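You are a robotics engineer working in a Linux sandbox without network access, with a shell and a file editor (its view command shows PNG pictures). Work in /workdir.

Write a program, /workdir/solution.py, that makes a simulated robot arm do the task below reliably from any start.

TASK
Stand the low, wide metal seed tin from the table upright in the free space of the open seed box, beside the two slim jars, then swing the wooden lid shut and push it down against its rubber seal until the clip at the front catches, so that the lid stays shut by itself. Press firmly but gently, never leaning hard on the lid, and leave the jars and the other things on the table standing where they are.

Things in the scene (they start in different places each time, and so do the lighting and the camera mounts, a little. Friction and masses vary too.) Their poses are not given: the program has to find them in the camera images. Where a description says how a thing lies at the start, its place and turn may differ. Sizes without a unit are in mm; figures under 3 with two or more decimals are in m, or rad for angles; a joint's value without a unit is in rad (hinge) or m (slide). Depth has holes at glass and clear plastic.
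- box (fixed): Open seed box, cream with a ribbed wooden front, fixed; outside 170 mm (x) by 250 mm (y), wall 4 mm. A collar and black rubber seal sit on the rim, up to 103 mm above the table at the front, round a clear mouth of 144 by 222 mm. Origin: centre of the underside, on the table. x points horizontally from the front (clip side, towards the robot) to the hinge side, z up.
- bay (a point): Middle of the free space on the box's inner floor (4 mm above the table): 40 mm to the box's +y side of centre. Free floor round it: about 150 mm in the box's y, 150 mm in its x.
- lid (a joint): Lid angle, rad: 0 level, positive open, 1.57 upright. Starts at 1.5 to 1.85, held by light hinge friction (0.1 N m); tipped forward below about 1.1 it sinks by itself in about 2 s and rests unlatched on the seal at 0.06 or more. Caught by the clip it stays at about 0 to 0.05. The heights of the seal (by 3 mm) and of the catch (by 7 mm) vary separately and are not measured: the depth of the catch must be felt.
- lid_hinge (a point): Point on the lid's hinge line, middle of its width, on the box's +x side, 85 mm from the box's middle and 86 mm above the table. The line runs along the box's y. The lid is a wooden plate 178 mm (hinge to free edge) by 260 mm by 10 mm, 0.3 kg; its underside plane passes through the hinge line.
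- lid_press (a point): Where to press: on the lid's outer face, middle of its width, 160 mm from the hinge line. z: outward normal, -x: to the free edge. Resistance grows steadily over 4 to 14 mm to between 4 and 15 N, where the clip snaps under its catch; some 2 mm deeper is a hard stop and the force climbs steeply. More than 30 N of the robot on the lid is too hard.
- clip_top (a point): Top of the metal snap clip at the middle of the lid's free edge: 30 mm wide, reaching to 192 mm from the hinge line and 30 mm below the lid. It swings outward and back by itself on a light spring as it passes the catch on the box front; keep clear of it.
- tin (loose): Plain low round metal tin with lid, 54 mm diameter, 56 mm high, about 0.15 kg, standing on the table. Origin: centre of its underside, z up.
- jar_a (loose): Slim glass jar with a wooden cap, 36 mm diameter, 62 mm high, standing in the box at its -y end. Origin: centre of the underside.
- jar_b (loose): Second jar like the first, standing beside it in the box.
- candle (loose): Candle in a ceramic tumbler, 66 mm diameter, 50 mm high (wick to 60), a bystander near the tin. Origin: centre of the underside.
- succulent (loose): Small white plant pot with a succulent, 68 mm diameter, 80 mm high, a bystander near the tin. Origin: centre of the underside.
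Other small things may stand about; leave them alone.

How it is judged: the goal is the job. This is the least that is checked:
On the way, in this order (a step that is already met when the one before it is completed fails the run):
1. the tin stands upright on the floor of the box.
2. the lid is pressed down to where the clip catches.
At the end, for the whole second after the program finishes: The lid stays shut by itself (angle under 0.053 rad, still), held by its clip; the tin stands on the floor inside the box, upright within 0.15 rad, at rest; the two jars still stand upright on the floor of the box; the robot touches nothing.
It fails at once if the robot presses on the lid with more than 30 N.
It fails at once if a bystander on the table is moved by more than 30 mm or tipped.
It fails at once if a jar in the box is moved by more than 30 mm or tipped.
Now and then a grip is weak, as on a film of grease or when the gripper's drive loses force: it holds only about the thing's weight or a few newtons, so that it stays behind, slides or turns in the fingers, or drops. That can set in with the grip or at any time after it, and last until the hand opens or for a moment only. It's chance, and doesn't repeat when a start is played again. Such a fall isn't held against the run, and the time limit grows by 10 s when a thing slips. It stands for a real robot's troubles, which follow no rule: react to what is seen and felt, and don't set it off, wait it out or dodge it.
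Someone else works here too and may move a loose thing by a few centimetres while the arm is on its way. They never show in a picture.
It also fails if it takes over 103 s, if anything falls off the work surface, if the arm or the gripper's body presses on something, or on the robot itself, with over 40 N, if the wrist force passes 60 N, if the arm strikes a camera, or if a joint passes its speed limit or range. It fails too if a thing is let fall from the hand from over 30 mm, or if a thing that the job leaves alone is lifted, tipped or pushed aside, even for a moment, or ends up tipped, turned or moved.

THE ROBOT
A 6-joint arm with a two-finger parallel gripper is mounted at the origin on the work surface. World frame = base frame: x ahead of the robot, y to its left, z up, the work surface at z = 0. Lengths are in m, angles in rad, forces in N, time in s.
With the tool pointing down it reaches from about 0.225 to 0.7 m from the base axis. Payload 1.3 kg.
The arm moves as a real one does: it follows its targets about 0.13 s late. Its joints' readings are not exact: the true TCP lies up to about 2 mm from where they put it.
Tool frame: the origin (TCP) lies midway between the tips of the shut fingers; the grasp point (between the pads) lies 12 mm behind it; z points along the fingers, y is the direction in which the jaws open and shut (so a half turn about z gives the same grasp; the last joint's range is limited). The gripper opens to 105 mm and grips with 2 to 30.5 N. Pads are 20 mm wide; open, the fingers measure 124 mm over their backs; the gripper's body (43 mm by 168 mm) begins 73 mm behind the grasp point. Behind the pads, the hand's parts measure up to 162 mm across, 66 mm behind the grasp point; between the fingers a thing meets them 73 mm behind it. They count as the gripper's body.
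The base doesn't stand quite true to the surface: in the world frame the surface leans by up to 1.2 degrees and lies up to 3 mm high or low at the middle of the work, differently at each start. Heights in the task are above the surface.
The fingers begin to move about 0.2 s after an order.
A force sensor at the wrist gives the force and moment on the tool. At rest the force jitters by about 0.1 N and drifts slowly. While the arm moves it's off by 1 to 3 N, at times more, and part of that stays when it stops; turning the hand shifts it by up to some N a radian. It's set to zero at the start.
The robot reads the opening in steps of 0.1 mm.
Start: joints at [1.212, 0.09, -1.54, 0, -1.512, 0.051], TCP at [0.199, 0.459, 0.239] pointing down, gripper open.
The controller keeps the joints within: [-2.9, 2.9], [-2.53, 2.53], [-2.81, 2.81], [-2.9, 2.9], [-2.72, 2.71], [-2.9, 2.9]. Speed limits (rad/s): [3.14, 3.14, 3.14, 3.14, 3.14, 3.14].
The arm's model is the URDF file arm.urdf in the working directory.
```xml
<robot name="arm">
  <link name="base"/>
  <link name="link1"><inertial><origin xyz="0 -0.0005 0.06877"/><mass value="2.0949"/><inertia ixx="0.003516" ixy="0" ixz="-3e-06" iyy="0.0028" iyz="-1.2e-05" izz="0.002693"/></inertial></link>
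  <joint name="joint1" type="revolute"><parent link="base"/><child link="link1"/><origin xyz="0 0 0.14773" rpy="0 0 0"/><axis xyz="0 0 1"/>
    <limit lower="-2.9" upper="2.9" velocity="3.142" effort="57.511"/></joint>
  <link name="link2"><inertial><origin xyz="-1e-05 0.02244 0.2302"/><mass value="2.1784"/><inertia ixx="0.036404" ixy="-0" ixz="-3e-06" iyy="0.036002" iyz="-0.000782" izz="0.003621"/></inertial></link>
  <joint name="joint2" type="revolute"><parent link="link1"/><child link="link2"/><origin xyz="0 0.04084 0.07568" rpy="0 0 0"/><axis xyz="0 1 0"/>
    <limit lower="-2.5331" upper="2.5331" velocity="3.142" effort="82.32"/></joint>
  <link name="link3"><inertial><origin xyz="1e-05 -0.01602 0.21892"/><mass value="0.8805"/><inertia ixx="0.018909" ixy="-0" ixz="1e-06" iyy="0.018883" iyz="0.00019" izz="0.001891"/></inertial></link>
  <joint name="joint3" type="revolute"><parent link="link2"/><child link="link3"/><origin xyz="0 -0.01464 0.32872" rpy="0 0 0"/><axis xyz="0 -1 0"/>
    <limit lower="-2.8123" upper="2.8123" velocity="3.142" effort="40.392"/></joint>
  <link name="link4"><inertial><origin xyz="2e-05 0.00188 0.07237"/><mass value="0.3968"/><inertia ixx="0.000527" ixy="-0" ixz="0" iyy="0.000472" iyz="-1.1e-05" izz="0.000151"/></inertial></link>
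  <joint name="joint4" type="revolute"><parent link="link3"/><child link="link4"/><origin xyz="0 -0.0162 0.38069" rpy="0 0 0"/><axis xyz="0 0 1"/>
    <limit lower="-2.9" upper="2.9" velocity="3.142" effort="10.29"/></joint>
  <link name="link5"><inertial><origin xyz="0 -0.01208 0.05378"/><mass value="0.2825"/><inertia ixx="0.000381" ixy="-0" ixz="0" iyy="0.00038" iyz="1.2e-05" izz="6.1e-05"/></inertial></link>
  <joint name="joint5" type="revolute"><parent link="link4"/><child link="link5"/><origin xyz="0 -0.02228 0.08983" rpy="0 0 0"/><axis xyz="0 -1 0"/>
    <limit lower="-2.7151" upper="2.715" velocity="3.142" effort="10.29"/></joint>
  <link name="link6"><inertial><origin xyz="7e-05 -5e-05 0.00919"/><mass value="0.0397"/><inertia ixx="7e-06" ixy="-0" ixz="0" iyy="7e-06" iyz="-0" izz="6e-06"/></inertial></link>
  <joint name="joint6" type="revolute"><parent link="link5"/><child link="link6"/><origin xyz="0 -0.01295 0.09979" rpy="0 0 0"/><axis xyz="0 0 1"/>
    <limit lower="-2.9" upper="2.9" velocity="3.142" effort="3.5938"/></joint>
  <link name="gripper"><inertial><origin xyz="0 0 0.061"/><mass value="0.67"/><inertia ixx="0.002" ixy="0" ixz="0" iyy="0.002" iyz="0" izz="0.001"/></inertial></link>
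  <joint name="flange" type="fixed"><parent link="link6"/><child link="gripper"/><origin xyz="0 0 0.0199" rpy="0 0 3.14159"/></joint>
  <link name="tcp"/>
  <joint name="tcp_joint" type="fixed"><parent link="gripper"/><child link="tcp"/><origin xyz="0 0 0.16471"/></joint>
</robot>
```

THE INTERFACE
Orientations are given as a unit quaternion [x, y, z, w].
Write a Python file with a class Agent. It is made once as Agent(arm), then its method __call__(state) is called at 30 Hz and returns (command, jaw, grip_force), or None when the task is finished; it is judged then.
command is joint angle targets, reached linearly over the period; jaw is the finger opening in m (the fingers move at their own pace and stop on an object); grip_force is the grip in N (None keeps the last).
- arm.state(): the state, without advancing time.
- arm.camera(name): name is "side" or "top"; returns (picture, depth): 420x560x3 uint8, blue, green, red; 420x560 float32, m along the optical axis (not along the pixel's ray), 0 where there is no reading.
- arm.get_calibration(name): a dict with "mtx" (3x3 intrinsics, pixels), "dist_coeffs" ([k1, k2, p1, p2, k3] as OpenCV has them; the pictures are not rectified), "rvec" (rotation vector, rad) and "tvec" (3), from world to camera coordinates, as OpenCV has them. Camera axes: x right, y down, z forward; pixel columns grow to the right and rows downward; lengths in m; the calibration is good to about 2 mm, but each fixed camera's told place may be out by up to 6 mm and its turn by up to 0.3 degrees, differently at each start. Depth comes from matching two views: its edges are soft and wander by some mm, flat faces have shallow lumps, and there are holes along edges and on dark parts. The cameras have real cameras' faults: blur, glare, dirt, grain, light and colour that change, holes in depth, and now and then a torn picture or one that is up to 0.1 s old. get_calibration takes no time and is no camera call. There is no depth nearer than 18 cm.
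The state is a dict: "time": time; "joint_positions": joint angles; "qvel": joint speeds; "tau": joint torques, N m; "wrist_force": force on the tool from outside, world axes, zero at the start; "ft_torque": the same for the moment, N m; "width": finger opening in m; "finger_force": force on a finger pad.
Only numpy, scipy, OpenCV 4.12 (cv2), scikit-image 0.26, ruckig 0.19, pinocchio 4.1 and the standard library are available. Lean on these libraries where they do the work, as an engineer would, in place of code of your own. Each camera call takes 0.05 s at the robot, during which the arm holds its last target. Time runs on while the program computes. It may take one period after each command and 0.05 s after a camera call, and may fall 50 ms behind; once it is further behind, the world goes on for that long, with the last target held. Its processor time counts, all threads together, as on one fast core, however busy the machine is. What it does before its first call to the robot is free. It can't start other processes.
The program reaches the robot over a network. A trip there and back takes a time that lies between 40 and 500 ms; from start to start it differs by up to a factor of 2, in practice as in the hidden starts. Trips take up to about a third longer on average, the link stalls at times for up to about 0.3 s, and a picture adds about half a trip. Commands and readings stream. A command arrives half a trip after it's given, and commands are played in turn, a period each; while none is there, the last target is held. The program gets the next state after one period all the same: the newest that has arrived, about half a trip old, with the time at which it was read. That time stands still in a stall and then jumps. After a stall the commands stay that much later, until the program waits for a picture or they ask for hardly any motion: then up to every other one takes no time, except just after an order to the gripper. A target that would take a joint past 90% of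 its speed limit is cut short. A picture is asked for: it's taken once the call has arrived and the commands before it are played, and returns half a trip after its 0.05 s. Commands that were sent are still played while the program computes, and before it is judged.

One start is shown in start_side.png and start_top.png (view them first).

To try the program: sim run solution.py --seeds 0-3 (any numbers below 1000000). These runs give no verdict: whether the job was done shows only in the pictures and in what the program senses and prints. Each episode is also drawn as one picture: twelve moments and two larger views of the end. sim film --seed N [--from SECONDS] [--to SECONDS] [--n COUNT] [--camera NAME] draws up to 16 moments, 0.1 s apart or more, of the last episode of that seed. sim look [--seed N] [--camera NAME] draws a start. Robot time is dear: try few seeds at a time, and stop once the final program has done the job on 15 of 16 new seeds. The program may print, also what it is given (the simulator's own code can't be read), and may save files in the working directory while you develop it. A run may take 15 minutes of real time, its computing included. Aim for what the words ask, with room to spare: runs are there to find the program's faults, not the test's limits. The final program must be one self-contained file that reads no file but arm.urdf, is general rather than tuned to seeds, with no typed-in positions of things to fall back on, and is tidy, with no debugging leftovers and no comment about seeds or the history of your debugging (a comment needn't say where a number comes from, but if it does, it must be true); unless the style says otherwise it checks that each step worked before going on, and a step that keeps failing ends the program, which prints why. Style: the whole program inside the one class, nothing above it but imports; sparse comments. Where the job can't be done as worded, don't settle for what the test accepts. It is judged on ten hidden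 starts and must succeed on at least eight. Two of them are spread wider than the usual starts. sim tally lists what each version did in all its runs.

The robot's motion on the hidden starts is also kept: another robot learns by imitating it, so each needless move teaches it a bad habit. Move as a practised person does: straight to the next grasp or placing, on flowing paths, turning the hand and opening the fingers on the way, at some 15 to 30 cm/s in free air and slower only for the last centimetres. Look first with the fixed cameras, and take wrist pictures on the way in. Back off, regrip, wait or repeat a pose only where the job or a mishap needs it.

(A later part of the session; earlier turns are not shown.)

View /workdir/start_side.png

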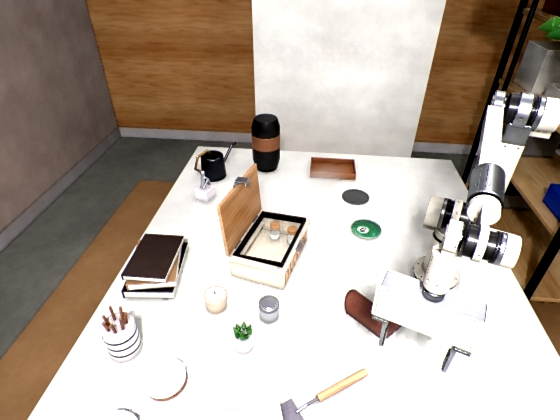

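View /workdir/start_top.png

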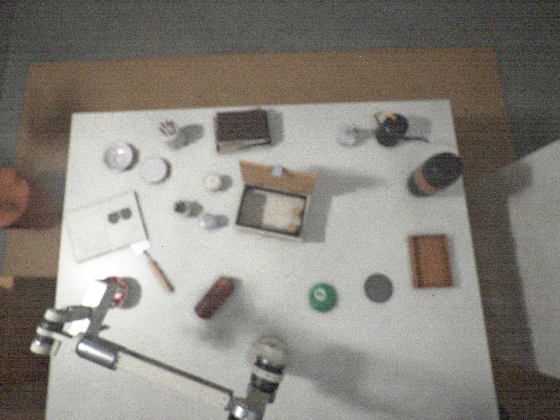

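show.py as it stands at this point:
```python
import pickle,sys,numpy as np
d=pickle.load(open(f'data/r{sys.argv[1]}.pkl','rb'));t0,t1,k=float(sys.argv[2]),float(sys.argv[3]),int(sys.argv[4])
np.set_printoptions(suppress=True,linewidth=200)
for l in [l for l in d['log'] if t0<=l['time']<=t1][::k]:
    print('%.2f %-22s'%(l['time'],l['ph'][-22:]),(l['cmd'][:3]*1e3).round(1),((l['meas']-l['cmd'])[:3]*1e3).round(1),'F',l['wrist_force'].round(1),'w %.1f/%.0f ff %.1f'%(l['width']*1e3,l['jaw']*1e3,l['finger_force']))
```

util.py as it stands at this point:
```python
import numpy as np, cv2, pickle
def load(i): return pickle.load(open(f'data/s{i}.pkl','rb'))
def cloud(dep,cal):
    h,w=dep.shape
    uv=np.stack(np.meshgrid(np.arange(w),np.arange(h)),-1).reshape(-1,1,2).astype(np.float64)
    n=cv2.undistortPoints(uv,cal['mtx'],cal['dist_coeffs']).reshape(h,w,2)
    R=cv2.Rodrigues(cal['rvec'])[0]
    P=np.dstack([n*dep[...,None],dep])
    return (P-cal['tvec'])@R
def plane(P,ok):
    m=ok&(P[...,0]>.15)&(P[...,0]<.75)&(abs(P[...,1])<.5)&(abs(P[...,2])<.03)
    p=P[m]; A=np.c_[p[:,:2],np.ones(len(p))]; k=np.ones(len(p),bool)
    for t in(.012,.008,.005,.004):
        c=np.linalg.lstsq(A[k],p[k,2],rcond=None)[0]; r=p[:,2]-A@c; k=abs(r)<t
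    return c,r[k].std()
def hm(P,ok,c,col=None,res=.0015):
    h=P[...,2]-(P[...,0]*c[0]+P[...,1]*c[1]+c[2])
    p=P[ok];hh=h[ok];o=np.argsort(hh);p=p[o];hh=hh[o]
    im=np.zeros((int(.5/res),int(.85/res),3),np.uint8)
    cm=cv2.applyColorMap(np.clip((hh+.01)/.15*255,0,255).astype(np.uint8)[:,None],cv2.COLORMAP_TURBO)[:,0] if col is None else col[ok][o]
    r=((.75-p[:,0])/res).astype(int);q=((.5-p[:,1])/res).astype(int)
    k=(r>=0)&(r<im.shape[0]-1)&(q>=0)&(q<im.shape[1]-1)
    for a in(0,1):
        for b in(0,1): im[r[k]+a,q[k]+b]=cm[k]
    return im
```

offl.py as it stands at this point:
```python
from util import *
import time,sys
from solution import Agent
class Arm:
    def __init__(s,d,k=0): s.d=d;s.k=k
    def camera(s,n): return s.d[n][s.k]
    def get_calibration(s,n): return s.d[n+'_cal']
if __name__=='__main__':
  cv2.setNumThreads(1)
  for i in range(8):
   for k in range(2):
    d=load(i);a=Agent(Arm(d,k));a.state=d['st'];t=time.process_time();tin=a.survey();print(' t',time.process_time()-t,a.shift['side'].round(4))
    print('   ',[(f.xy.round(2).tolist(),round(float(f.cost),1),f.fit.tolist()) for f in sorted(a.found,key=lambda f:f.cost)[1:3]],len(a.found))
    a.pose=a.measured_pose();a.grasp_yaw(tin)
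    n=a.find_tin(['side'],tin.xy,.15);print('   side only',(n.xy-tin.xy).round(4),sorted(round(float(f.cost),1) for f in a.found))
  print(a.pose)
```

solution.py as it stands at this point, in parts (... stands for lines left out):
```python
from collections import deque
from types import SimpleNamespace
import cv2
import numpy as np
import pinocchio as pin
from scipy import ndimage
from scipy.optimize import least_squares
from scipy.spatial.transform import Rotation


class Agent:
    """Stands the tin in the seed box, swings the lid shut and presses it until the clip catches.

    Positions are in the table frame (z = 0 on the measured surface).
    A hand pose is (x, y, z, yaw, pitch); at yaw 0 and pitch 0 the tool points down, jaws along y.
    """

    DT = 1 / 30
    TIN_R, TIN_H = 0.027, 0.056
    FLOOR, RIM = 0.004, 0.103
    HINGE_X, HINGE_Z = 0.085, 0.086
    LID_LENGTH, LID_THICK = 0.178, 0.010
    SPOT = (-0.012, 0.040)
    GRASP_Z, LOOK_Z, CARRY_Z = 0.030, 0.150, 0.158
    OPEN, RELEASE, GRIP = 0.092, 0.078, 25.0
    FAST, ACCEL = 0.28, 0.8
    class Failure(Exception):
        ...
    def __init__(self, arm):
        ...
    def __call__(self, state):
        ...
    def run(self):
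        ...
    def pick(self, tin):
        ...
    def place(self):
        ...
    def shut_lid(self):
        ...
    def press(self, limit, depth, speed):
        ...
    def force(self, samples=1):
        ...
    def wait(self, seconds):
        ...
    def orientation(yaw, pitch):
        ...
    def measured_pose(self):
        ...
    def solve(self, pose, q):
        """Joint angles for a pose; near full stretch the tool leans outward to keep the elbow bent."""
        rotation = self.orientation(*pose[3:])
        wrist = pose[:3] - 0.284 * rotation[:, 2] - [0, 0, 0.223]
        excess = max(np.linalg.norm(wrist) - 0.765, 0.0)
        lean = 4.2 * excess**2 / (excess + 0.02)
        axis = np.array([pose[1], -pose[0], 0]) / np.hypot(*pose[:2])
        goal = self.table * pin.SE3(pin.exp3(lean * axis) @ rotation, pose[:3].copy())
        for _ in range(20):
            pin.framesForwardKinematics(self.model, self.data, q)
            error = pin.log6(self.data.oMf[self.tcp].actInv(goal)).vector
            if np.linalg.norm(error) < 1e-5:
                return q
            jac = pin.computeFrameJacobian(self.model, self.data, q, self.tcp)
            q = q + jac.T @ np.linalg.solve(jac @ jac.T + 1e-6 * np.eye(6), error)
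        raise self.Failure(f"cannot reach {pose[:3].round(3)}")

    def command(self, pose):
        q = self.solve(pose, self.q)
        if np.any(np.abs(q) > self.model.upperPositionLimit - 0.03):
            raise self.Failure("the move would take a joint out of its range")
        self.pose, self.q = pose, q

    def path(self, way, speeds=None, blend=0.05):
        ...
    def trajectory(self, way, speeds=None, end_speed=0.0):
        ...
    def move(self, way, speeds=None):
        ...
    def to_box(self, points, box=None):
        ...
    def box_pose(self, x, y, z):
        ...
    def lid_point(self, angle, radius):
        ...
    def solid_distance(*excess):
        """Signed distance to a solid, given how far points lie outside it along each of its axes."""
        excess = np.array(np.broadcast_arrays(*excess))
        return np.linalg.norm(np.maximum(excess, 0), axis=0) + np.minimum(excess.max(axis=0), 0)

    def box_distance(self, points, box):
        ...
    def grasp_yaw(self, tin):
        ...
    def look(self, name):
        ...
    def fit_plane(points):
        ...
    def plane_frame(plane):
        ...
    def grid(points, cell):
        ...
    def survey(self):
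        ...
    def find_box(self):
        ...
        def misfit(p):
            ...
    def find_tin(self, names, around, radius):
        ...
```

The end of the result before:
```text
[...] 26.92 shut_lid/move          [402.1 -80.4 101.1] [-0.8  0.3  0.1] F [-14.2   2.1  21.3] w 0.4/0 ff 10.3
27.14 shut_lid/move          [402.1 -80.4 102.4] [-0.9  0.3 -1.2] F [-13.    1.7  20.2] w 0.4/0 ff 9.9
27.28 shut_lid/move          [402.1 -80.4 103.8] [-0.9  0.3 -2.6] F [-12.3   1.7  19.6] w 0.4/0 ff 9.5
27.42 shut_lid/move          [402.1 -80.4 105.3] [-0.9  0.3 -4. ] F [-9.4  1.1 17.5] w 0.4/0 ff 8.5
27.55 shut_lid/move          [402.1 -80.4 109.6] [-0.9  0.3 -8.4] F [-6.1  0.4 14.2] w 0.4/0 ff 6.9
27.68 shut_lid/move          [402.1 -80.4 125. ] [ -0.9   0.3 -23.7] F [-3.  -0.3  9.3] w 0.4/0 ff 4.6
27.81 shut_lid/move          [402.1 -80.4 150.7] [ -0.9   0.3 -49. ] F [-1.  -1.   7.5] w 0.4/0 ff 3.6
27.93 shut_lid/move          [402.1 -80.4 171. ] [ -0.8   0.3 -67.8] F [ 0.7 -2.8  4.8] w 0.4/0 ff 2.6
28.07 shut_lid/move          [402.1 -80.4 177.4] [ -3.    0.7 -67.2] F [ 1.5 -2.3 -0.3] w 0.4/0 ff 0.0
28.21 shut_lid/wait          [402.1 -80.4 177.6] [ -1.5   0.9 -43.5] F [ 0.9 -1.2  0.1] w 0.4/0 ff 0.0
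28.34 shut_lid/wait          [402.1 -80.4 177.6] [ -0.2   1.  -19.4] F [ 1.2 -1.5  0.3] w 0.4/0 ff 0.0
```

```bash
cd /workdir; python show.py 079553 27.5 28.3 1 | cut -c1-110; python show.py 079553 4.9 6 1 | cut -c1-5,70-; python - <<'E'
from util import *
d=pickle.load(open('data/r079553.pkl','rb'));r=[];r2=[]
for n,t,(im,dep) in d['pics'][2:6]:
    P=cloud(dep,d['cal'][n]);h=P[...,2]
    c=cv2.applyColorMap(np.clip((h+.01)/.15*255,0,255).astype(np.uint8),cv2.COLORMAP_TURBO);c[dep==0]=0
    f=lambda x:cv2.resize(x[120:340,210:360],None,fx=2.6,fy=2.6,interpolation=cv2.INTER_NEAREST)
    r.append(f(im));r2.append(f(c))
cv2.imwrite('pics/t.png',np.vstack([np.hstack(r),np.hstack(r2)]))
E
```

View /workdir/pics/t.png

```text
27.52 shut_lid/move          [402.1 -80.4 107.8] [-0.9  0.3 -6.6] F [-6.7  0.7 15.4] w 0.4/0 ff 7.5
27.55 shut_lid/move          [402.1 -80.4 109.6] [-0.9  0.3 -8.4] F [-6.1  0.4 14.2] w 0.4/0 ff 6.9
27.58 shut_lid/move          [402.1 -80.4 112.1] [ -0.9   0.3 -10.9] F [-5.2  0.2 12.8] w 0.4/0 ff 6.2
27.60 shut_lid/move          [402.1 -80.4 115.5] [ -0.9   0.3 -14.3] F [-4.8 -0.  12.2] w 0.4/0 ff 5.9
27.63 shut_lid/move          [402.1 -80.4 119.8] [ -0.9   0.3 -18.5] F [-4. -0. 11.] w 0.4/0 ff 5.3
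27.68 shut_lid/move          [402.1 -80.4 125. ] [ -0.9   0.3 -23.7] F [-3.  -0.3  9.3] w 0.4/0 ff 4.6
27.72 shut_lid/move          [402.1 -80.4 131. ] [ -0.9   0.3 -29.7] F [-2.  -0.6  7.9] w 0.4/0 ff 3.9
27.75 shut_lid/move          [402.1 -80.4 137.5] [ -0.9   0.3 -36. ] F [-1.7 -0.8  7.9] w 0.4/0 ff 3.8
27.77 shut_lid/move          [402.1 -80.4 144.1] [ -0.9   0.3 -42.6] F [-1.5 -0.9  7.6] w 0.4/0 ff 3.7
27.81 shut_lid/move          [402.1 -80.4 150.7] [ -0.9   0.3 -49. ] F [-1.  -1.   7.5] w 0.4/0 ff 3.6
27.85 shut_lid/move          [402.1 -80.4 156.9] [ -0.9   0.3 -54.9] F [-1.  -1.4  7. ] w 0.4/0 ff 3.4
27.87 shut_lid/move          [402.1 -80.4 162.5] [ -0.9   0.3 -60.3] F [-0.6 -1.8  6.8] w 0.4/0 ff 3.3
27.91 shut_lid/move          [402.1 -80.4 167.2] [ -0.9   0.3 -64.4] F [ 0.7 -2.3  5.8] w 0.4/0 ff 3.0
27.93 shut_lid/move          [402.1 -80.4 171. ] [ -0.8   0.3 -67.8] F [ 0.7 -2.8  4.8] w 0.4/0 ff 2.6
27.96 shut_lid/move          [402.1 -80.4 173.8] [ -0.8   0.3 -69.9] F [ 2.1 -3.1  1.9] w 0.4/0 ff 0.6
28.01 shut_lid/move          [402.1 -80.4 175.7] [ -2.    0.5 -70.3] F [ 2.  -2.  -0.7] w 0.4/0 ff 0.0
28.04 shut_lid/move          [402.1 -80.4 176.9] [ -2.8   0.7 -69.2] F [ 1.8 -2.3 -0.3] w 0.4/0 ff 0.0
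28.07 shut_lid/move          [402.1 -80.4 177.4] [ -3.    0.7 -67.2] F [ 1.5 -2.3 -0.3] w 0.4/0 ff 0.0
28.10 shut_lid/move          [402.1 -80.4 177.6] [ -2.9   0.8 -63. ] F [ 2.  -2.4 -0.7] w 0.4/0 ff 0.0
28.13 shut_lid/wait          [402.1 -80.4 177.6] [ -2.4   0.8 -57.5] F [ 2.1 -1.5 -0.6] w 0.4/0 ff 0.0
28.16 shut_lid/wait          [402.1 -80.4 177.6] [ -2.1   0.8 -53. ] F [ 2.4 -2.2 -0.9] w 0.4/0 ff 0.0
28.21 shut_lid/wait          [402.1 -80.4 177.6] [ -1.5   0.9 -43.5] F [ 0.9 -1.2  0.1] w 0.4/0 ff 0.0
28.24 shut_lid/wait          [402.1 -80.4 177.6] [ -1.1   0.9 -37. ] F [ 0.9 -2.5 -1. ] w 0.4/0 ff 0.0
28.27 shut_lid/wait          [402.1 -80.4 177.6] [ -0.8   0.9 -30.7] F [ 0.5 -2.2 -0.4] w 0.4/0 ff 0.0
4.92 1.6 -2.3  0. ] w 72.8/0 ff 0.0
4.96 1.7 -2.2  0.1] w 65.4/0 ff 0.0
4.99 1.6 -3.9  0.9] w 58.1/0 ff 2.5
5.03  -0.5 -0.6] w 53.4/0 ff 25.0
5.07  -2.5  0.6] w 53.2/0 ff 25.0
5.10  -2.5  0.6] w 53.2/0 ff 25.0
5.13  -2.6  0.6] w 53.2/0 ff 25.0
5.17  -2.7  0.6] w 53.2/0 ff 25.0
5.19  -2.5  0.6] w 53.2/0 ff 25.0
5.22  -2.5  0.6] w 53.2/0 ff 25.0
5.27  -2.5  0.2] w 53.2/0 ff 20.5
5.30  -1.9  0.7] w 53.2/0 ff 14.4
5.33  -2.   0.9] w 53.2/0 ff 13.2
5.35  -1.8  1.1] w 53.2/0 ff 13.0
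5.38  -1.9  1. ] w 53.2/0 ff 12.9
5.43  -1.8  0.8] w 53.2/0 ff 12.9
5.47 1.8 -1.9  0.9] w 53.2/0 ff 12.8
5.48 1.8 -1.9  0.9] w 53.2/0 ff 12.8
5.52 1.7 -2.   0.9] w 53.2/0 ff 12.8
5.57 1.8 -2.   0.9] w 53.2/0 ff 12.8
5.60 1.7 -2.1  0.8] w 53.2/0 ff 12.8
5.62  [ 1.8 -1.9  1. ] w 53.2/0 ff 12.8
5.65  [ 1.7 -1.9  1. ] w 53.2/0 ff 12.8
5.69  [ 1.8 -2.   0.9] w 53.2/0 ff 12.8
5.72  [ 1.8 -2.   0.9] w 53.2/0 ff 12.8
5.77  [ 2.7 -2.3  0.2] w 53.2/0 ff 12.8
5.80  [ 2.6 -2.1 -0.1] w 53.2/0 ff 12.8
5.83  [ 2.2 -2.5 -1.7] w 53.2/0 ff 12.8
5.85 1.7 -2.5 -2.4] w 53.2/0 ff 12.8
5.90  [ 1.4 -3.4 -2.7] w 53.1/0 ff 25.0
5.93  [ 2.2 -2.  -2.6] w 53.1/0 ff 25.0
5.97  [ 2.7 -2.3 -1.7] w 53.1/0 ff 25.0
5.99  [ 2.7 -1.6 -2.4] w 53.1/0 ff 25.0
```

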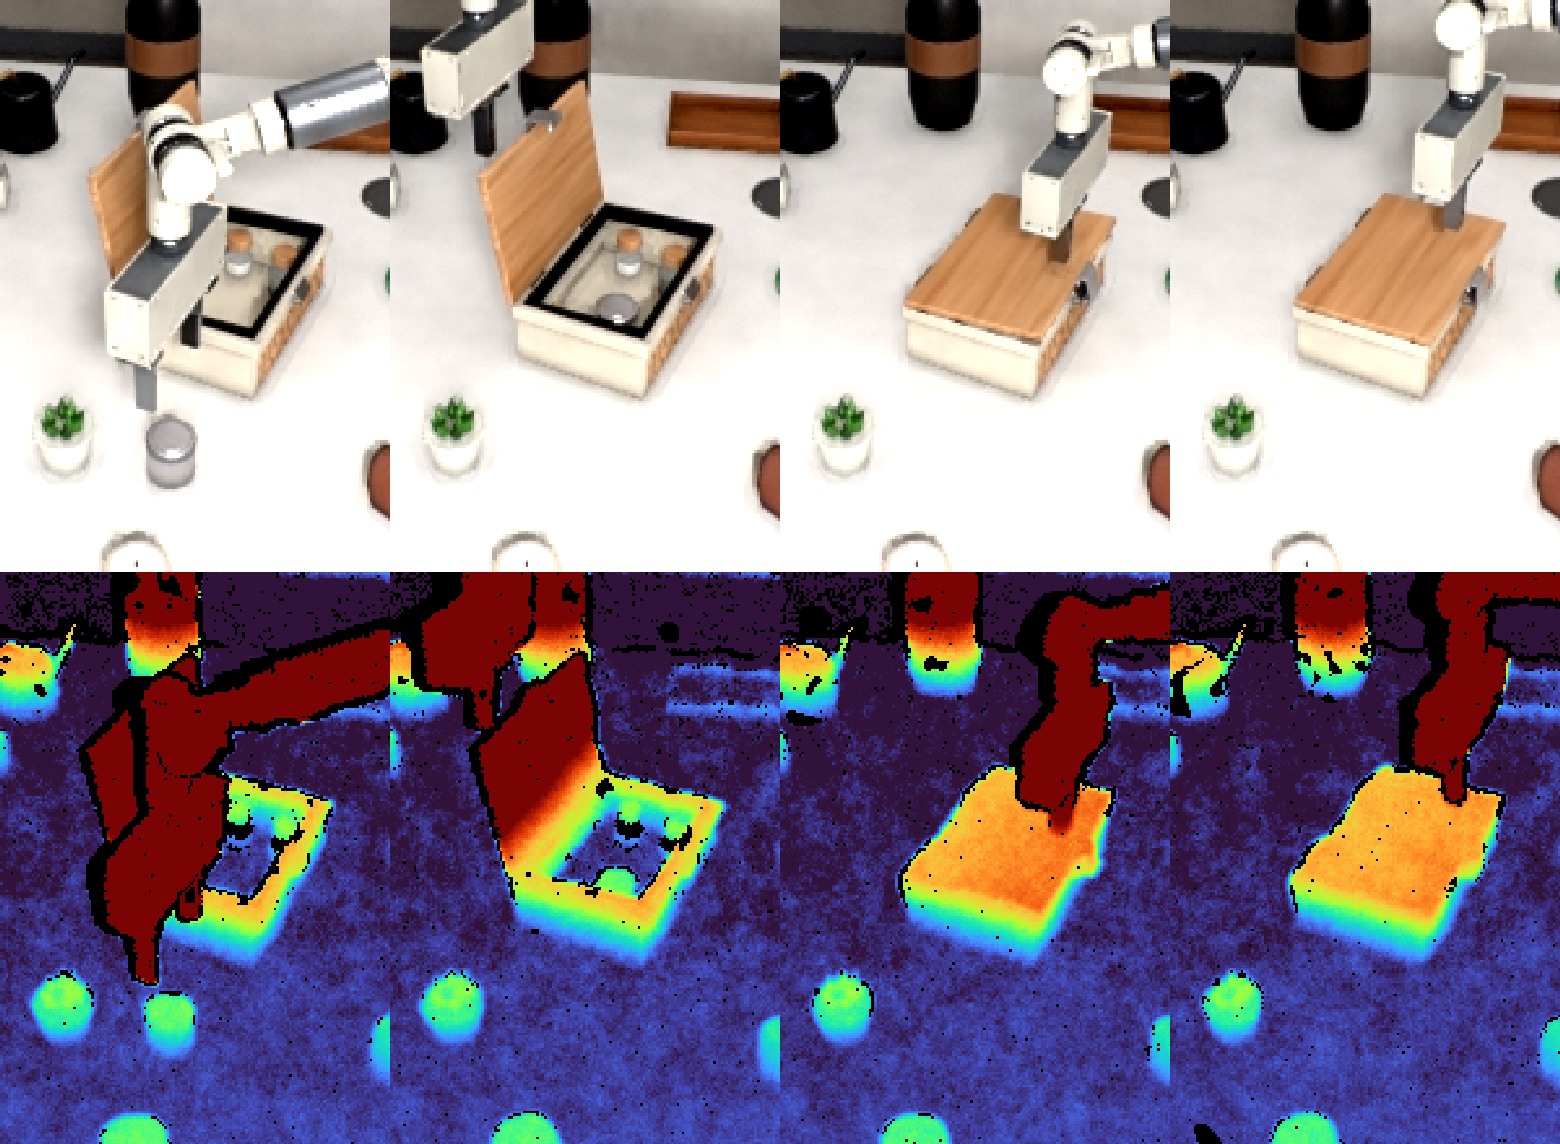

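```bash
cd /workdir; cat > solution.py <<'E'
from collections import deque
from types import SimpleNamespace

import cv2
import numpy as np
import pinocchio as pin
from scipy import ndimage
from scipy.optimize import least_squares


class Agent:
    """Stands the tin in the seed box, swings the lid shut and presses it until the clip catches.

    Positions are in the table frame (z = 0 on the measured surface).
    A hand pose is (x, y, z, yaw, pitch); at yaw 0 and pitch 0 the tool points down, jaws along y.
    The box is (x, y, yaw, lid angle).
    """

    DT = 1 / 30
    CAMERAS = ("top", "side")
    TIN_R, TIN_H = 0.027, 0.056
    FLOOR = 0.004
    HINGE_X, HINGE_Z = 0.085, 0.086
    LID_LENGTH, LID_THICK, PRESS_RADIUS = 0.178, 0.010, 0.158
    SPOT = (-0.012, 0.040)  # the bay in the box frame, a little forward to keep the hand off the clip
    GRASP_Z, LOOK_Z, CARRY_Z = 0.030, 0.150, 0.158
    OPEN, RELEASE, GRIP = 0.092, 0.078, 20.0
    FAST, ACCEL = 0.28, 0.8
    PRESS_FORCE = 18.0

    class Failure(Exception):
        pass

    def __init__(self, arm):
        self.arm = arm
        self.model = pin.buildModelFromUrdf("arm.urdf")
        self.data = self.model.createData()
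        self.tcp = self.model.getFrameId("tcp")
        self.rays, self.planes, self.views, self.shift = {}, {}, {}, {}
        self.others = np.empty((0, 2))
        self.history = deque(maxlen=10)
        self.jaw = self.OPEN
        self.job = self.run()

    def __call__(self, state):
        self.state = state
        self.history.append(state)
        try:
            next(self.job)
        except StopIteration:
            return None
        except self.Failure as why:
            print("Stopped:", why)
            return None
        return self.q.copy(), self.jaw, self.GRIP

    # ---- the job

    def run(self):
        self.q = np.array(self.state["joint_positions"])
        tin = self.survey()
        self.pose = self.home = self.measured_pose()
        yield from self.stow_tin(tin)
        yield from self.shut_lid()
        print("Done: the tin is in the box and the clip holds the lid.")

    def stow_tin(self, tin):
        for _ in range(5):
            if (yield from self.pick(tin)) and (yield from self.place()):
                return
            tin = yield from self.search()
            if tin.in_box:
                return
        raise self.Failure("the tin would not stay in the fingers")

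    def pick(self, tin):
        yaw = self.grasp_yaw(tin)
        if np.linalg.norm(tin.xy - self.pose[:2]) > 0.05:
            yield from self.move(self.route([], [[*tin.xy, self.LOOK_Z, yaw, 0]]))
            seen = self.relook(tin.xy, 0.09)
            if seen is None:
                print("The tin is no longer where it was seen.")
                return False
            print('relook', (seen.xy - tin.xy).round(4), seen.cost)
            if np.linalg.norm(seen.xy - tin.xy) > 0.006:
                tin = seen
            yaw = self.grasp_yaw(tin)
        zero = self.force(3)
        way = [[*tin.xy, z, yaw, 0] for z in (0.115, 0.06, self.GRASP_Z)]
        if not (yield from self.move(way, [0.22, 0.22, 0.12], stop=lambda: (self.force() - zero)[2] > 8)):
            print("The fingers met something on the way down.")
            return False
        self.jaw = 0.0
        yield from self.wait(1.5, until=lambda: self.state["width"] < 0.07 and self.jaws_still())
        if not self.holding():
            print(f"The fingers closed to {self.state['width'] * 1000:.0f} mm, which is not the tin.")
        return self.holding()

    def place(self):
        """Carries the tin to the bay; true if it was felt to stand on the floor there."""
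        zero = self.force(2)
        floor = self.GRASP_Z + self.FLOOR
        lift = np.r_[self.pose[:2], self.CARRY_Z, self.pose[3:]]
        way = self.route([lift], [self.box_pose(*self.SPOT, z) for z in (self.CARRY_Z, floor + 0.025, floor + 0.004)])

        def touched(threshold):
            return self.pose[2] < floor + 0.04 and self.in_box(self.pose) and (self.force() - zero)[2] > threshold

        yield from self.move(way, [self.FAST] * (len(way) - 1) + [0.06], stop=lambda: not self.holding() or touched(7))
        while self.holding() and not touched(2.5) and self.pose[2] > floor - 0.008:
            self.creep(0.002, 0.01)
            yield
        if not self.holding():
            print("The tin slipped out of the fingers.")
            return False
        height = self.measured_pose()[2]
        print('floor', round(height - floor, 4))
        self.command(np.r_[self.pose[:2], height, self.pose[3:]])
        self.jaw = self.RELEASE
        yield from self.wait(0.2)
        return abs(height - floor) < 0.005

    def search(self):
        """After a mishap: lets go, rises and finds the tin again, from aside if the arm hides it."""
        self.jaw = self.RELEASE if self.in_box(self.pose) else self.OPEN
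        if self.pose[2] < self.LOOK_Z:
            yield from self.wait(0.3)
            yield from self.move([np.r_[self.pose[:2], self.LOOK_Z, self.pose[3:]]])
        self.jaw = self.OPEN
        tin = self.relook(self.pose[:2], 0.3)
        if tin is None:
            yield from self.move(self.route([], [self.home]))
            yield from self.wait(0.1)
            tin = self.relook(self.box[:2], 0.7, self.CAMERAS)
        if tin is None:
            raise self.Failure("no standing tin is to be seen")
        print('search', tin)
        return tin

    def shut_lid(self):
        angle = self.box[3]
        for attempt in range(3):
            yield from self.move(*self.swing_path(angle), each=self.close_jaws_when_clear)
            caught = yield from self.press_lid(full_force=attempt > 0)
            angle = self.lid_angle()
            print('angle', angle)
            if caught and angle < 0.075:
                return
            print(f"The lid is not held yet (it is seen at {angle:.2f} rad).")
        raise self.Failure("the clip does not catch")

    def close_jaws_when_clear(self):
        if self.pose[2] > 0.1:
            self.jaw = 0.0

    def swing_path(self, angle):
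        """Over the lid's edge beside the clip, then along the lid's arc to just above the press point."""
        way, aside = [], 0.05
        if angle > 0.5:
            x, z = self.lid_point(angle, self.LID_LENGTH)
            over = z + 0.03
            way = [np.r_[self.pose[:2], 0.21, self.pose[3:]], self.box_pose(x - 0.045, aside, over),
                   self.box_pose(x + 0.03, aside, over), self.box_pose(x + 0.03, aside, z - 0.024)]
        speeds = [self.FAST] * len(way)
        for a in np.linspace(min(angle - 0.15, 1.4), 0.16, 8) if way else [0.16]:
            x, z = self.lid_point(a, self.PRESS_RADIUS)
            way.append(self.box_pose(x + 0.01 * np.clip((a - 0.16) / 0.4, 0, 1), aside * np.clip((a - 0.2) / 1.1, 0, 1), z))
            speeds.append(0.18)
        return way, speeds

    def press_lid(self, full_force):
        """Presses to the hard stop and lifts off; true if the lid stayed down instead of springing back."""
        forward = self.box_pose(0, 0, 0)[:2] - self.box_pose(1, 0, 0)[:2]
        zero, trace = self.force(), []
        while self.pose[2] > self.HINGE_Z - 0.002:
            z = self.measured_pose()[2]
            force = self.force() - zero
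            if self.state["finger_force"] < 0.1 and np.linalg.norm(force) < 5 or z > self.pose[2] + 0.008:
                zero, trace = zero + 0.3 * force, []
                self.creep(0.004, 0.02)
            else:
                load = max(force[2], 0.0)
                trace.append((z, load))
                at_stop = load > 11 and any(load - f > 5 and h - z < 0.0003 for h, f in trace)
                if load > self.PRESS_FORCE or np.linalg.norm(force) > self.PRESS_FORCE + 4 or at_stop and not full_force:
                    break
                # The fingertip follows the lid's arc and yields sideways, so that friction builds no side load.
                speed = min(0.008, (self.PRESS_FORCE + 2 - load) / 2500)
                self.creep(0.002 + 1e-4 * load, speed, slant=0.13 * forward, drift=force[:2] / 6000)
            yield
        deepest = self.measured_pose()[2]
        heights = [deepest]

        def note_contact():
            if self.state["finger_force"] > 0.1:
                heights.append(self.measured_pose()[2])

        yield from self.move([self.pose + [0, 0, rise, 0, 0] for rise in (0.016, 0.06)], [0.025, 0.2], each=note_contact)
        if not trace:
            return False
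        travel, rebound = trace[0][0] - deepest, max(heights) - deepest
        print('press', np.round([trace[0][0], travel, rebound, trace[-1][1]], 4))
        return rebound < min(0.0055, travel - 0.001)

    # ---- senses

    def force(self, samples=1):
        return np.mean([s["wrist_force"] for s in list(self.history)[-samples:]], axis=0)

    def holding(self):
        return abs(self.state["width"] - 2 * self.TIN_R) < 0.006

    def jaws_still(self):
        earlier = [s for s in self.history if s["time"] < self.state["time"] - 0.02]
        return bool(earlier) and abs(earlier[-1]["width"] - self.state["width"]) < 0.0005

    def measured_pose(self):
        pin.framesForwardKinematics(self.model, self.data, np.array(self.state["joint_positions"]))
        hand = self.table.actInv(self.data.oMf[self.tcp])
        across, along = hand.rotation[:, 1], hand.rotation[:, 2]
        yaw = np.arctan2(across[0], -across[1])
        pitch = np.arctan2(-along[:2] @ [np.cos(yaw), np.sin(yaw)], -along[2])
        return np.array([*hand.translation, yaw, pitch])

    # ---- motion

    def wait(self, seconds, until=lambda: False):
        for _ in range(round(seconds / self.DT)):
            if until():
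                return
            yield

    def move(self, way, speeds=None, stop=lambda: False, each=lambda: None):
        for pose in self.trajectory(way, speeds or [self.FAST] * len(way)):
            if stop():
                return False
            self.command(pose)
            each()
            yield
        return True

    def creep(self, lead, speed, slant=(0, 0), drift=(0, 0)):
        """One step down. Keeping the target within `lead` of the hand bounds the force, however late the link."""
        if self.state["time"] == self.history[-2]["time"]:
            return
        room = lead - (self.measured_pose()[2] - self.pose[2])
        step = np.clip(room / 2, 0.0005 * self.DT, speed * self.DT)
        self.command(self.pose + [*(np.multiply(slant, step) + np.multiply(drift, self.DT)), -step, 0, 0])

    def command(self, pose):
        q = self.solve(pose, self.q)
        if np.any(np.abs(q) > self.model.upperPositionLimit - 0.03):
            raise self.Failure("the move would take a joint out of its range")
        self.pose, self.q = pose, q

    def solve(self, pose, q):
        """Joint angles for a pose; near full stretch the tool leans outward to keep the elbow bent."""
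        rotation = pin.rpy.rpyToMatrix(np.pi, pose[4], pose[3])
        shoulder_to_wrist = pose[:3] - 0.284 * rotation[:, 2] - [0, 0, 0.223]
        excess = max(np.linalg.norm(shoulder_to_wrist) - 0.765, 0.0)
        lean = 4.2 * excess**2 / (excess + 0.02)
        axis = np.array([pose[1], -pose[0], 0]) / np.hypot(*pose[:2])
        goal = self.table * pin.SE3(pin.exp3(lean * axis) @ rotation, pose[:3].copy())
        for _ in range(20):
            pin.framesForwardKinematics(self.model, self.data, q)
            error = pin.log6(self.data.oMf[self.tcp].actInv(goal)).vector
            if np.linalg.norm(error) < 1e-6:
                return q
            jac = pin.computeFrameJacobian(self.model, self.data, q, self.tcp)
            q = q + jac.T @ np.linalg.solve(jac @ jac.T + 1e-6 * np.eye(6), error)
        raise self.Failure(f"cannot reach {pose[:3].round(3)}")

    def path(self, way, speeds):
        """Evenly spaced poses through the waypoints with rounded corners, and the speed allowed at each."""
        scale = np.array([1, 1, 1, 0.2, 0.3])
        knots = np.array([self.pose, *way]) * scale
        legs = np.diff(knots, axis=0)
        lengths = np.linalg.norm(legs, axis=1) + 1e-9
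        units = legs / lengths[:, None]
        cuts = np.r_[0, np.minimum(0.06, np.minimum(lengths[:-1], lengths[1:]) / 2), 0]
        t = np.linspace(0, 1, 40)[:, None]
        points, caps = [], []
        for i, unit in enumerate(units):
            start, end = knots[i] + cuts[i] * unit, knots[i + 1] - cuts[i + 1] * unit
            points.append(start + t * (end - start))
            caps.append(np.full(len(t), speeds[i]))
            if i + 1 < len(units):
                out = knots[i + 1] + cuts[i + 1] * units[i + 1]
                points.append((1 - t) ** 2 * end + 2 * t * (1 - t) * knots[i + 1] + t**2 * out)
                caps.append(np.linspace(speeds[i], speeds[i + 1], len(t)))
        points, caps = np.vstack(points), np.concatenate(caps)
        run = np.r_[0, np.cumsum(np.linalg.norm(np.diff(points, axis=0), axis=1))]
        s = np.linspace(0, run[-1] + 1e-6, int(run[-1] / 0.002) + 5)
        points = np.column_stack([np.interp(s, run, column) for column in points.T])
        bend = np.linalg.norm(np.gradient(np.gradient(points, s, axis=0), s, axis=0), axis=1)
        caps = np.minimum(np.interp(s, run, caps), np.sqrt(1.5 * self.ACCEL / (bend + 1e-9)))
        return s, points / scale, caps

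    def trajectory(self, way, speeds):
        """The path timed from rest to rest under the acceleration limit, one pose per period."""
        s, points, v = self.path(way, speeds)
        v[[0, -1]] = 0.0
        gain = 2 * self.ACCEL * s
        v2 = np.minimum.accumulate(v**2 - gain) + gain
        v2 = np.minimum.accumulate((v2 + gain)[::-1])[::-1] - gain
        v = np.sqrt(np.maximum(v2, 0))
        times = np.r_[0, np.cumsum(2 * np.diff(s) / (v[1:] + v[:-1]))]
        ticks = np.arange(np.ceil(times[-1] / self.DT) + 2) * self.DT
        poses = np.column_stack([np.interp(ticks, times, column) for column in points.T])
        return ndimage.uniform_filter1d(poses, 3, axis=0, mode="nearest")

    def route(self, head, tail):
        """Joins two lists of waypoints, by a detour only if the hand would pass close to the open lid."""
        lid, options = self.lid_outline(), []
        for via in [[]] + [[self.box_pose(x, y, self.CARRY_Z)] for y in (0.18, 0.23, 0.3) for x in (0.02, -0.02)]:
            way = head + via + tail
            poses = self.path(way, [self.FAST] * len(way))[1][::5]
            gaps = [self.hand_gaps(lid, pose).min() for pose in poses]
            if min(gaps) > min(0.028, gaps[0] - 0.003, gaps[-1] - 0.003):
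                return way
            options.append((min(gaps), way))
        return max(options, key=lambda option: option[0])[1]

    def grasp_yaw(self, tin):
        """The turn of the hand that leaves room to the neighbours with the least turning."""
        d = np.linalg.norm(self.obstacles[:, :2] - tin.xy, axis=1)
        points = np.vstack([self.obstacles[(d > 0.04) & (d < 0.12)], self.lid_outline()])

        def merit(yaw):
            gap = np.partition(self.hand_gaps(points, [*tin.xy, self.GRASP_Z, yaw]), 2)[2]
            return min(gap, 0.025) - 0.004 * abs(yaw - self.box[2]) - 0.003 * abs(yaw - self.pose[3])

        return max(self.box[2] + np.linspace(-1.6, 1.6, 33), key=merit)

    # ---- geometry

    @staticmethod
    def local(points, x, y, yaw):
        return (points - [x, y, 0]) @ pin.rpy.rpyToMatrix(0.0, 0.0, yaw)

    def box_pose(self, x, y, z):
        yaw = self.box[2]
        return np.array([*(pin.rpy.rpyToMatrix(0.0, 0.0, yaw) @ [x, y, z] + [*self.box[:2], 0]), yaw, 0])

    def in_box(self, place):
        x, y, _ = self.local(np.r_[place[:2], 0], *self.box[:3])
        return abs(x) < 0.07 and abs(y) < 0.11

    def lid_point(self, angle, radius, depth=0.0):
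        """Box x and z of a point `depth` below the lid's outer face."""
        c, s, out = np.cos(angle), np.sin(angle), self.LID_THICK - depth
        return self.HINGE_X - radius * c + out * s, self.HINGE_Z + radius * s + out * c

    def lid_outline(self):
        """Points along the open lid's edges and on its clip."""
        spots = [(r, y, 0.005) for r in np.linspace(0, self.LID_LENGTH, 13) for y in (-0.13, 0.13)]
        spots += [(self.LID_LENGTH, y, 0.005) for y in np.linspace(-0.13, 0.13, 19)]
        spots += [(0.192, y, 0.04) for y in (-0.015, 0.015)]
        xz = [self.lid_point(self.box[3], r, depth) for r, _, depth in spots]
        return np.array([self.box_pose(x, y, z)[:3] for (x, z), (_, y, _) in zip(xz, spots)])

    @staticmethod
    def solid_distance(*excess):
        """Signed distance to a solid, given how far points lie outside it along each of its axes."""
        excess = np.array(excess)
        return np.linalg.norm(np.maximum(excess, 0), axis=0) + np.minimum(excess.max(axis=0), 0)

    def hand_gaps(self, points, pose):
        """Distances to the open hand pointing down, and to the space above it."""
        x, y, z = self.local(points, pose[0], pose[1], pose[3]).T
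        fingers = self.solid_distance(abs(x) - 0.011, abs(y) - self.OPEN / 2 - 0.01, pose[2] - z)
        body = self.solid_distance(abs(x) - 0.022, abs(y) - 0.084, pose[2] + 0.078 - z)
        return np.minimum(fingers, body)

    def box_distance(self, points, box):
        x, y, z = self.local(points, *box[:3]).T
        out = np.maximum(abs(x) - 0.085, abs(y) - 0.125)
        wall = self.solid_distance(abs(out + 0.003) - 0.001, z - self.HINGE_Z)
        collar = self.solid_distance(abs(out + 0.006) - 0.007, np.maximum(0.078 - z, z - 0.092 + 0.06 * x))
        c, s = np.cos(box[3]), np.sin(box[3])
        x, z = x - self.HINGE_X, z - self.HINGE_Z
        lid = self.solid_distance(abs(z * s - x * c - 0.089) - 0.089, abs(y) - 0.13, abs(x * s + z * c - 0.005) - 0.005)
        return np.minimum(abs(np.minimum(wall, collar)), abs(lid))

    # ---- vision

    def look(self, name):
        """A picture as points in the table frame; each camera is levelled on its own view of the surface."""
        picture, depth = self.arm.camera(name)
        if name not in self.rays:
            cal = self.arm.get_calibration(name)
            pixels = np.indices(depth.shape)[::-1].reshape(2, -1).T.astype(np.float32)
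            flat = cv2.undistortPoints(pixels[:, None].copy(), cal["mtx"], cal["dist_coeffs"])[:, 0]
            rotation = cv2.Rodrigues(cal["rvec"])[0]
            rays, eye = np.c_[flat, np.ones(len(flat))] @ rotation, -np.ravel(cal["tvec"]) @ rotation
            self.planes[name] = self.fit_plane((eye + rays * depth.reshape(-1, 1))[depth.ravel() > 0])
            frame = self.plane_frame(self.planes[name])
            self.rays[name] = rays @ frame.rotation, (eye - frame.translation) @ frame.rotation
        rays, eye = self.rays[name]
        points = eye + rays * depth.reshape(-1, 1) + self.shift.get(name, 0.0)
        x, y, z = points.T
        keep = (depth.ravel() > 0) & (z > 0.012) & (z < 0.3) & (x > 0.1) & (x < 0.95) & (abs(y) < 0.7)
        steps = cv2.morphologyEx(cv2.medianBlur(depth, 3), cv2.MORPH_GRADIENT, np.ones((3, 3), np.uint8))
        return SimpleNamespace(camera=name, points=points[keep], colours=picture.reshape(-1, 3)[keep], firm=steps.ravel()[keep] < 0.02)

    @staticmethod
    def fit_plane(points):
        x, y, z = points.T
        points = points[(x > 0.15) & (x < 0.75) & (abs(y) < 0.5) & (abs(z) < 0.03)][::2]
        design, keep = np.c_[points[:, :2], np.ones(len(points))], slice(None)
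        for band in (0.012, 0.008, 0.005, 0.005, 0.005):
            plane = np.linalg.lstsq(design[keep], points[keep, 2], rcond=None)[0]
            keep = abs(points[:, 2] - design @ plane) < band
        return plane

    @staticmethod
    def plane_frame(plane):
        return pin.SE3(pin.exp3(np.array([plane[1], -plane[0], 0])), np.array([0, 0, plane[2]]))

    @staticmethod
    def grid(points, cell):
        image = np.zeros((round(1 / cell), round(1.5 / cell)), np.float32)
        image[(points[:, 0] / cell).astype(int), ((points[:, 1] + 0.75) / cell).astype(int)] = 1
        return image

    def survey(self):
        """Finds the table, the box and the tin, taking more pictures while either is in doubt."""
        views = [self.look(name) for name in self.CAMERAS]
        self.table = self.plane_frame(np.mean(list(self.planes.values()), axis=0))
        for attempt in range(4):
            views += [self.look(name) for name in self.CAMERAS]
            if not self.find_box(views):
                continue
            things = [thing for thing in self.find_things(views, self.box[:2], 1.0) if not thing.in_box]
            costs = [thing.cost for thing in things] + [np.inf, np.inf]
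            print('box', self.box.round(3), self.shift['side'].round(4), [(t.xy.round(3).tolist(), round(float(t.cost), 1)) for t in things[:3]])
            if costs[0] < 6 and (costs[1] - costs[0] > 4 or attempt == 3):
                self.others = np.reshape([thing.xy for thing in things[1:]], (-1, 2))
                points = self.solid_points(views[-2:])
                self.obstacles = self.scenery = points[np.linalg.norm(points[:, :2] - things[0].xy, axis=1) > 0.04]
                return things[0]
        raise self.Failure("could not make out both the box and the tin")

    def relook(self, around, radius, cameras=("side",)):
        """The tin as it stands now, or None."""
        views = []
        for _ in range(2):
            views += [self.look(name) for name in cameras]
            self.obstacles = np.vstack([self.scenery, self.solid_points(views)])
            things = [thing for thing in self.find_things(views, around, radius)
                      if np.all(np.linalg.norm(self.others - thing.xy, axis=1) > 0.015)]
            print('  things', [(t.xy.round(3).tolist(), round(float(t.cost), 1)) for t in things[:3]])
            if things and things[0].cost < 8:
                return things[0]
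        return None

    @staticmethod
    def solid_points(views):
        return np.vstack([view.points[view.firm & (abs(view.points[:, 2] - 0.07) < 0.035)] for view in views])

    def find_box(self, views):
        """Matches the rim from above, then fits the box, its lid and the offset between the cameras."""
        top, side = (np.vstack([view.points for view in views if view.camera == name]) for name in self.CAMERAS)
        cell = 0.005
        rim = self.grid(top[(top[:, 2] > 0.075) & (top[:, 2] < 0.11)], cell)
        patch = np.c_[np.mgrid[-32:33, -32:33].reshape(2, -1).T * cell, np.zeros(65 * 65)]
        matches = []
        for yaw in np.arange(-1.2, 1.21, 0.08):
            x, y, _ = self.local(patch, 0, 0, yaw).T
            out = np.maximum(abs(x) - 0.0785, abs(y) - 0.118).reshape(65, 65)
            ring, hollow = abs(out) < 0.007, out < -0.02
            _, score, _, (j, i) = cv2.minMaxLoc(cv2.filter2D(rim, -1, ring / ring.sum() - hollow / hollow.sum()))
            matches.append((score, (i + 0.5) * cell, (j + 0.5) * cell - 0.75, yaw))
        score, *box = max(matches)
        if score < 0.45:
            return False
        top, side = (self.near_box(points, box)[::len(views) // 2 + 1] for points in (top, side))

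        def misfit(p):
            apart = np.r_[p[4:], 0, 0]
            return np.r_[self.box_distance(top, p[:4] + apart), self.box_distance(side, p[:4] - apart)]

        start = [*box, self.best_angle(top, box, np.arange(1.3, 2.0, 0.04)), 0, 0]
        fit = least_squares(misfit, start, loss="cauchy", f_scale=0.003, x_scale=[1, 1, 10, 10, 1, 1], ftol=1e-5, max_nfev=25)
        self.box = fit.x[:4]
        for name, sign in zip(self.CAMERAS, (-1, 1)):
            shift = sign * np.r_[fit.x[4:], 0]
            self.shift[name] = self.shift.get(name, 0.0) + shift
            for view in views:
                view.points += shift * (view.camera == name)
        return True

    def near_box(self, points, box):
        x, y, _ = self.local(points, *box[:3]).T
        return points[(x > -0.1) & (x < 0.16) & (abs(y) < 0.145)]

    def best_angle(self, points, box, angles):
        return min(angles, key=lambda a: np.minimum(self.box_distance(points, [*box[:3], a]), 0.01).sum())

    def lid_angle(self):
        points = self.near_box(self.look("side").points, self.box)
        x, y, z = self.local(points, *self.box[:3]).T
        face = (abs(x) < 0.07) & (abs(y) < 0.11) & (abs(z - 0.105) < 0.02)
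        if np.sum(face & (abs(x) < 0.05) & (abs(y) < 0.08)) < 100:
            return self.best_angle(self.near_box(self.look("top").points, self.box)[::3], self.box, np.arange(1.0, 2.0, 0.04))
        design = np.c_[-x, y, np.ones(len(x))][face]
        print('hinge-tied', np.median((z[face]-.096)/(.085-x[face])))
        return least_squares(lambda p: design @ p - z[face], [0.05, 0, 0.1], loss="cauchy", f_scale=0.003).x[0]

    def find_things(self, views, around, radius):
        """Round things of about the tin's height, the most tin-like first."""
        cell, clouds = 0.004, []
        for view in views:
            near = np.flatnonzero((view.points[:, 2] < 0.1) & (np.linalg.norm(view.points[:, :2] - around, axis=1) < radius + 0.05))
            near = near[self.box_distance(view.points[near], self.box) > 0.01]
            clouds.append((view.points[near], view.colours[near]))
        tops = self.grid(np.vstack([p[abs(p[:, 2] - 0.057) < 0.012] for p, _ in clouds]), cell)
        tops = cv2.morphologyEx(tops, cv2.MORPH_CLOSE, np.ones((2, 2)))
        r = np.hypot(*np.mgrid[-11:12, -11:12]) * cell
        disc, ring = r < 0.022, (r > 0.036) & (r < 0.044)
        match = cv2.GaussianBlur(cv2.filter2D(tops, -1, disc / disc.sum() - ring / ring.sum()), (0, 0), 1.5)
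        peaks = np.argwhere((match > 0.25) & (match == cv2.dilate(match, np.ones((9, 9)))))
        things = []
        for xy in (peaks + 0.5) * cell - [0, 0.75]:
            if np.linalg.norm(xy - around) > radius or np.linalg.norm(xy) > 0.85:
                continue
            fits = [fit for fit in (self.fit_cylinder(*cloud, xy) for cloud in clouds) if fit]
            if fits:
                x, y, size, height, rough, green = np.mean(fits, axis=0)
                height -= self.FLOOR * self.in_box(xy)
                errors = [(size - self.TIN_R) / 0.002, (height - self.TIN_H) / 0.0018, max(rough - 0.0021, 0) / 0.0003, max(green - 0.1, 0) / 0.08]
                things.append(SimpleNamespace(xy=np.array([x, y]), in_box=self.in_box(xy), cost=np.sum(np.square(errors))))
        return sorted(things, key=lambda thing: thing.cost)

    def fit_cylinder(self, points, colours, xy):
        """Centre, radius, height, roughness and greenness of the upright cylinder near xy."""
        d = np.linalg.norm(points[:, :2] - xy, axis=1)
        near, top = points[d < 0.042], (d < 0.018) & (points[:, 2] > 0.03)
        if len(near) < 40 or top.sum() < 8:
            return None
        fit = least_squares(lambda c: self.solid_distance(np.linalg.norm(near[:, :2] - c[:2], axis=1) - c[2], near[:, 2] - c[3]),
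                            [*xy, self.TIN_R, self.TIN_H], loss="cauchy", f_scale=0.002, ftol=1e-3, max_nfev=10)
        blue, green, red = np.median(colours[top], axis=0)
        return [*fit.x, np.minimum(abs(fit.fun), 0.006).mean(), (2 * green - blue - red) / (green + 1)]
E
cat > offl.py <<'E'
from util import *
import time,sys
from solution import Agent
class Arm:
    def __init__(s,d): s.d=d;s.k={'top':0,'side':0}
    def camera(s,n): s.k[n]+=1;return s.d[n][s.k[n]%3]
    def get_calibration(s,n): return s.d[n+'_cal']
if __name__=='__main__':
  cv2.setNumThreads(1)
  for i in range(8):
    d=load(i);a=Agent(Arm(d));a.state=d['st'];t=time.process_time();tin=a.survey();t1=time.process_time()
    a.q=np.array(d['st']['joint_positions']);a.pose=a.measured_pose();y=a.grasp_yaw(tin)
    w=a.route([],[[*tin.xy,.15,y,0]]);t2=time.process_time();list(a.move(w));a.relook(tin.xy,.09);t3=time.process_time()
    list(a.move([[*tin.xy,.03,y,0]]));t4=time.process_time()
    w2=a.route([np.r_[a.pose[:2],.158,a.pose[3:]]],[a.box_pose(*a.SPOT,z) for z in(.158,.04)]);t5=time.process_time();list(a.move(w2))
    Q=[a.q.copy() for _ in a.move(*a.swing_path(a.box[3]))]
    print('  t %.2f %.2f %.2f %.2f'%(t1-t,t2-t1,t3-t2,t5-t4),'dyaw',round(y-a.box[2],2),len(w),len(w2),a.local(np.r_[tin.xy,0],*a.box[:3]).round(3),abs(np.diff(Q,axis=0)).max()*30,len(Q)/30)
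E
OMP_NUM_THREADS=1 python offl.py
```

```text
box [ 0.462 -0.101 -0.345  1.778] [0.0034 0.0025 0.    ] [([0.507, 0.158], 0.3), ([0.52, 0.321], 11.4), ([0.629, 0.155], 35.6)]
  things [([0.508, 0.16], 0.5)]
  t 0.34 0.00 0.02 0.00 dyaw 0.0 1 3 [-0.046  0.259  0.   ] 1.266485852114847 3.533333333333333
box [ 0.513 -0.077  0.265  1.663] [-0.0036  0.0059  0.    ] [([0.467, 0.138], 0.3), ([0.522, 0.337], 12.0), ([0.616, 0.151], 32.0)]
  things [([0.464, 0.141], 2.7)]
  t 0.33 0.00 0.01 0.00 dyaw 0.8 1 4 [0.012 0.219 0.   ] 1.2647151578816018 3.3666666666666667
box [ 0.436 -0.281 -0.288  1.553] [-0.0011 -0.0036  0.    ] [([0.572, 0.342], 0.2), ([0.513, 0.206], 15.2), ([0.634, 0.222], 60.2)]
  things [([0.571, 0.339], 1.4)]
  t 0.33 0.00 0.01 0.00 dyaw 0.0 1 3 [-0.047  0.636  0.   ] 1.2143738704403595 3.2666666666666666
box [ 0.545 -0.108  0.026  1.592] [ 0.0001 -0.0021  0.    ] [([0.647, 0.294], 0.2), ([0.521, 0.378], 10.6), ([0.449, 0.213], 49.0)]
  things [([0.646, 0.293], 0.5)]
  t 0.33 0.00 0.02 0.00 dyaw 0.0 1 4 [0.112 0.399 0.   ] 1.4213054396941238 3.3
box [ 0.477 -0.043 -0.301  1.58 ] [-0.0012  0.0013  0.    ] [([0.515, 0.321], 0.1), ([0.672, 0.25], 15.0), ([0.528, 0.211], 38.8)]
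  things [([0.513, 0.321], 0.1)]
  t 0.35 0.00 0.02 0.00 dyaw 0.0 1 3 [-0.072  0.359  0.   ] 1.1966397567457276 3.2666666666666666
box [ 0.533 -0.104 -0.16   1.529] [0.0027 0.001  0.    ] [([0.564, 0.14], 0.5), ([0.515, 0.393], 10.1), ([0.422, 0.229], 43.1)]
  things [([0.567, 0.139], 0.4)]
  t 0.32 0.00 0.02 0.00 dyaw 0.0 1 3 [-0.008  0.245  0.   ] 1.401144923248011 3.2333333333333334
box [ 0.41  -0.243 -0.104  1.632] [ 0.     -0.0037  0.    ] [([0.531, 0.26], 0.7), ([0.55, 0.366], 11.4), ([0.628, 0.139], 57.7)]
  things [([0.532, 0.259], 0.1)]
  t 0.32 0.00 0.01 0.00 dyaw 0.5 1 3 [0.069 0.513 0.   ] 1.0967745324187739 3.3333333333333335
box [ 0.521 -0.005 -0.251  1.806] [-0.0027 -0.002   0.    ] [([0.562, 0.258], 0.0), ([0.458, 0.231], 8.2), ([0.245, 0.524], 38.7)]
  things [([0.562, 0.255], 1.2)]
  t 0.31 0.00 0.02 0.00 dyaw 0.0 1 3 [-0.025  0.265  0.   ] 1.5348346028267867 3.566666666666667
```

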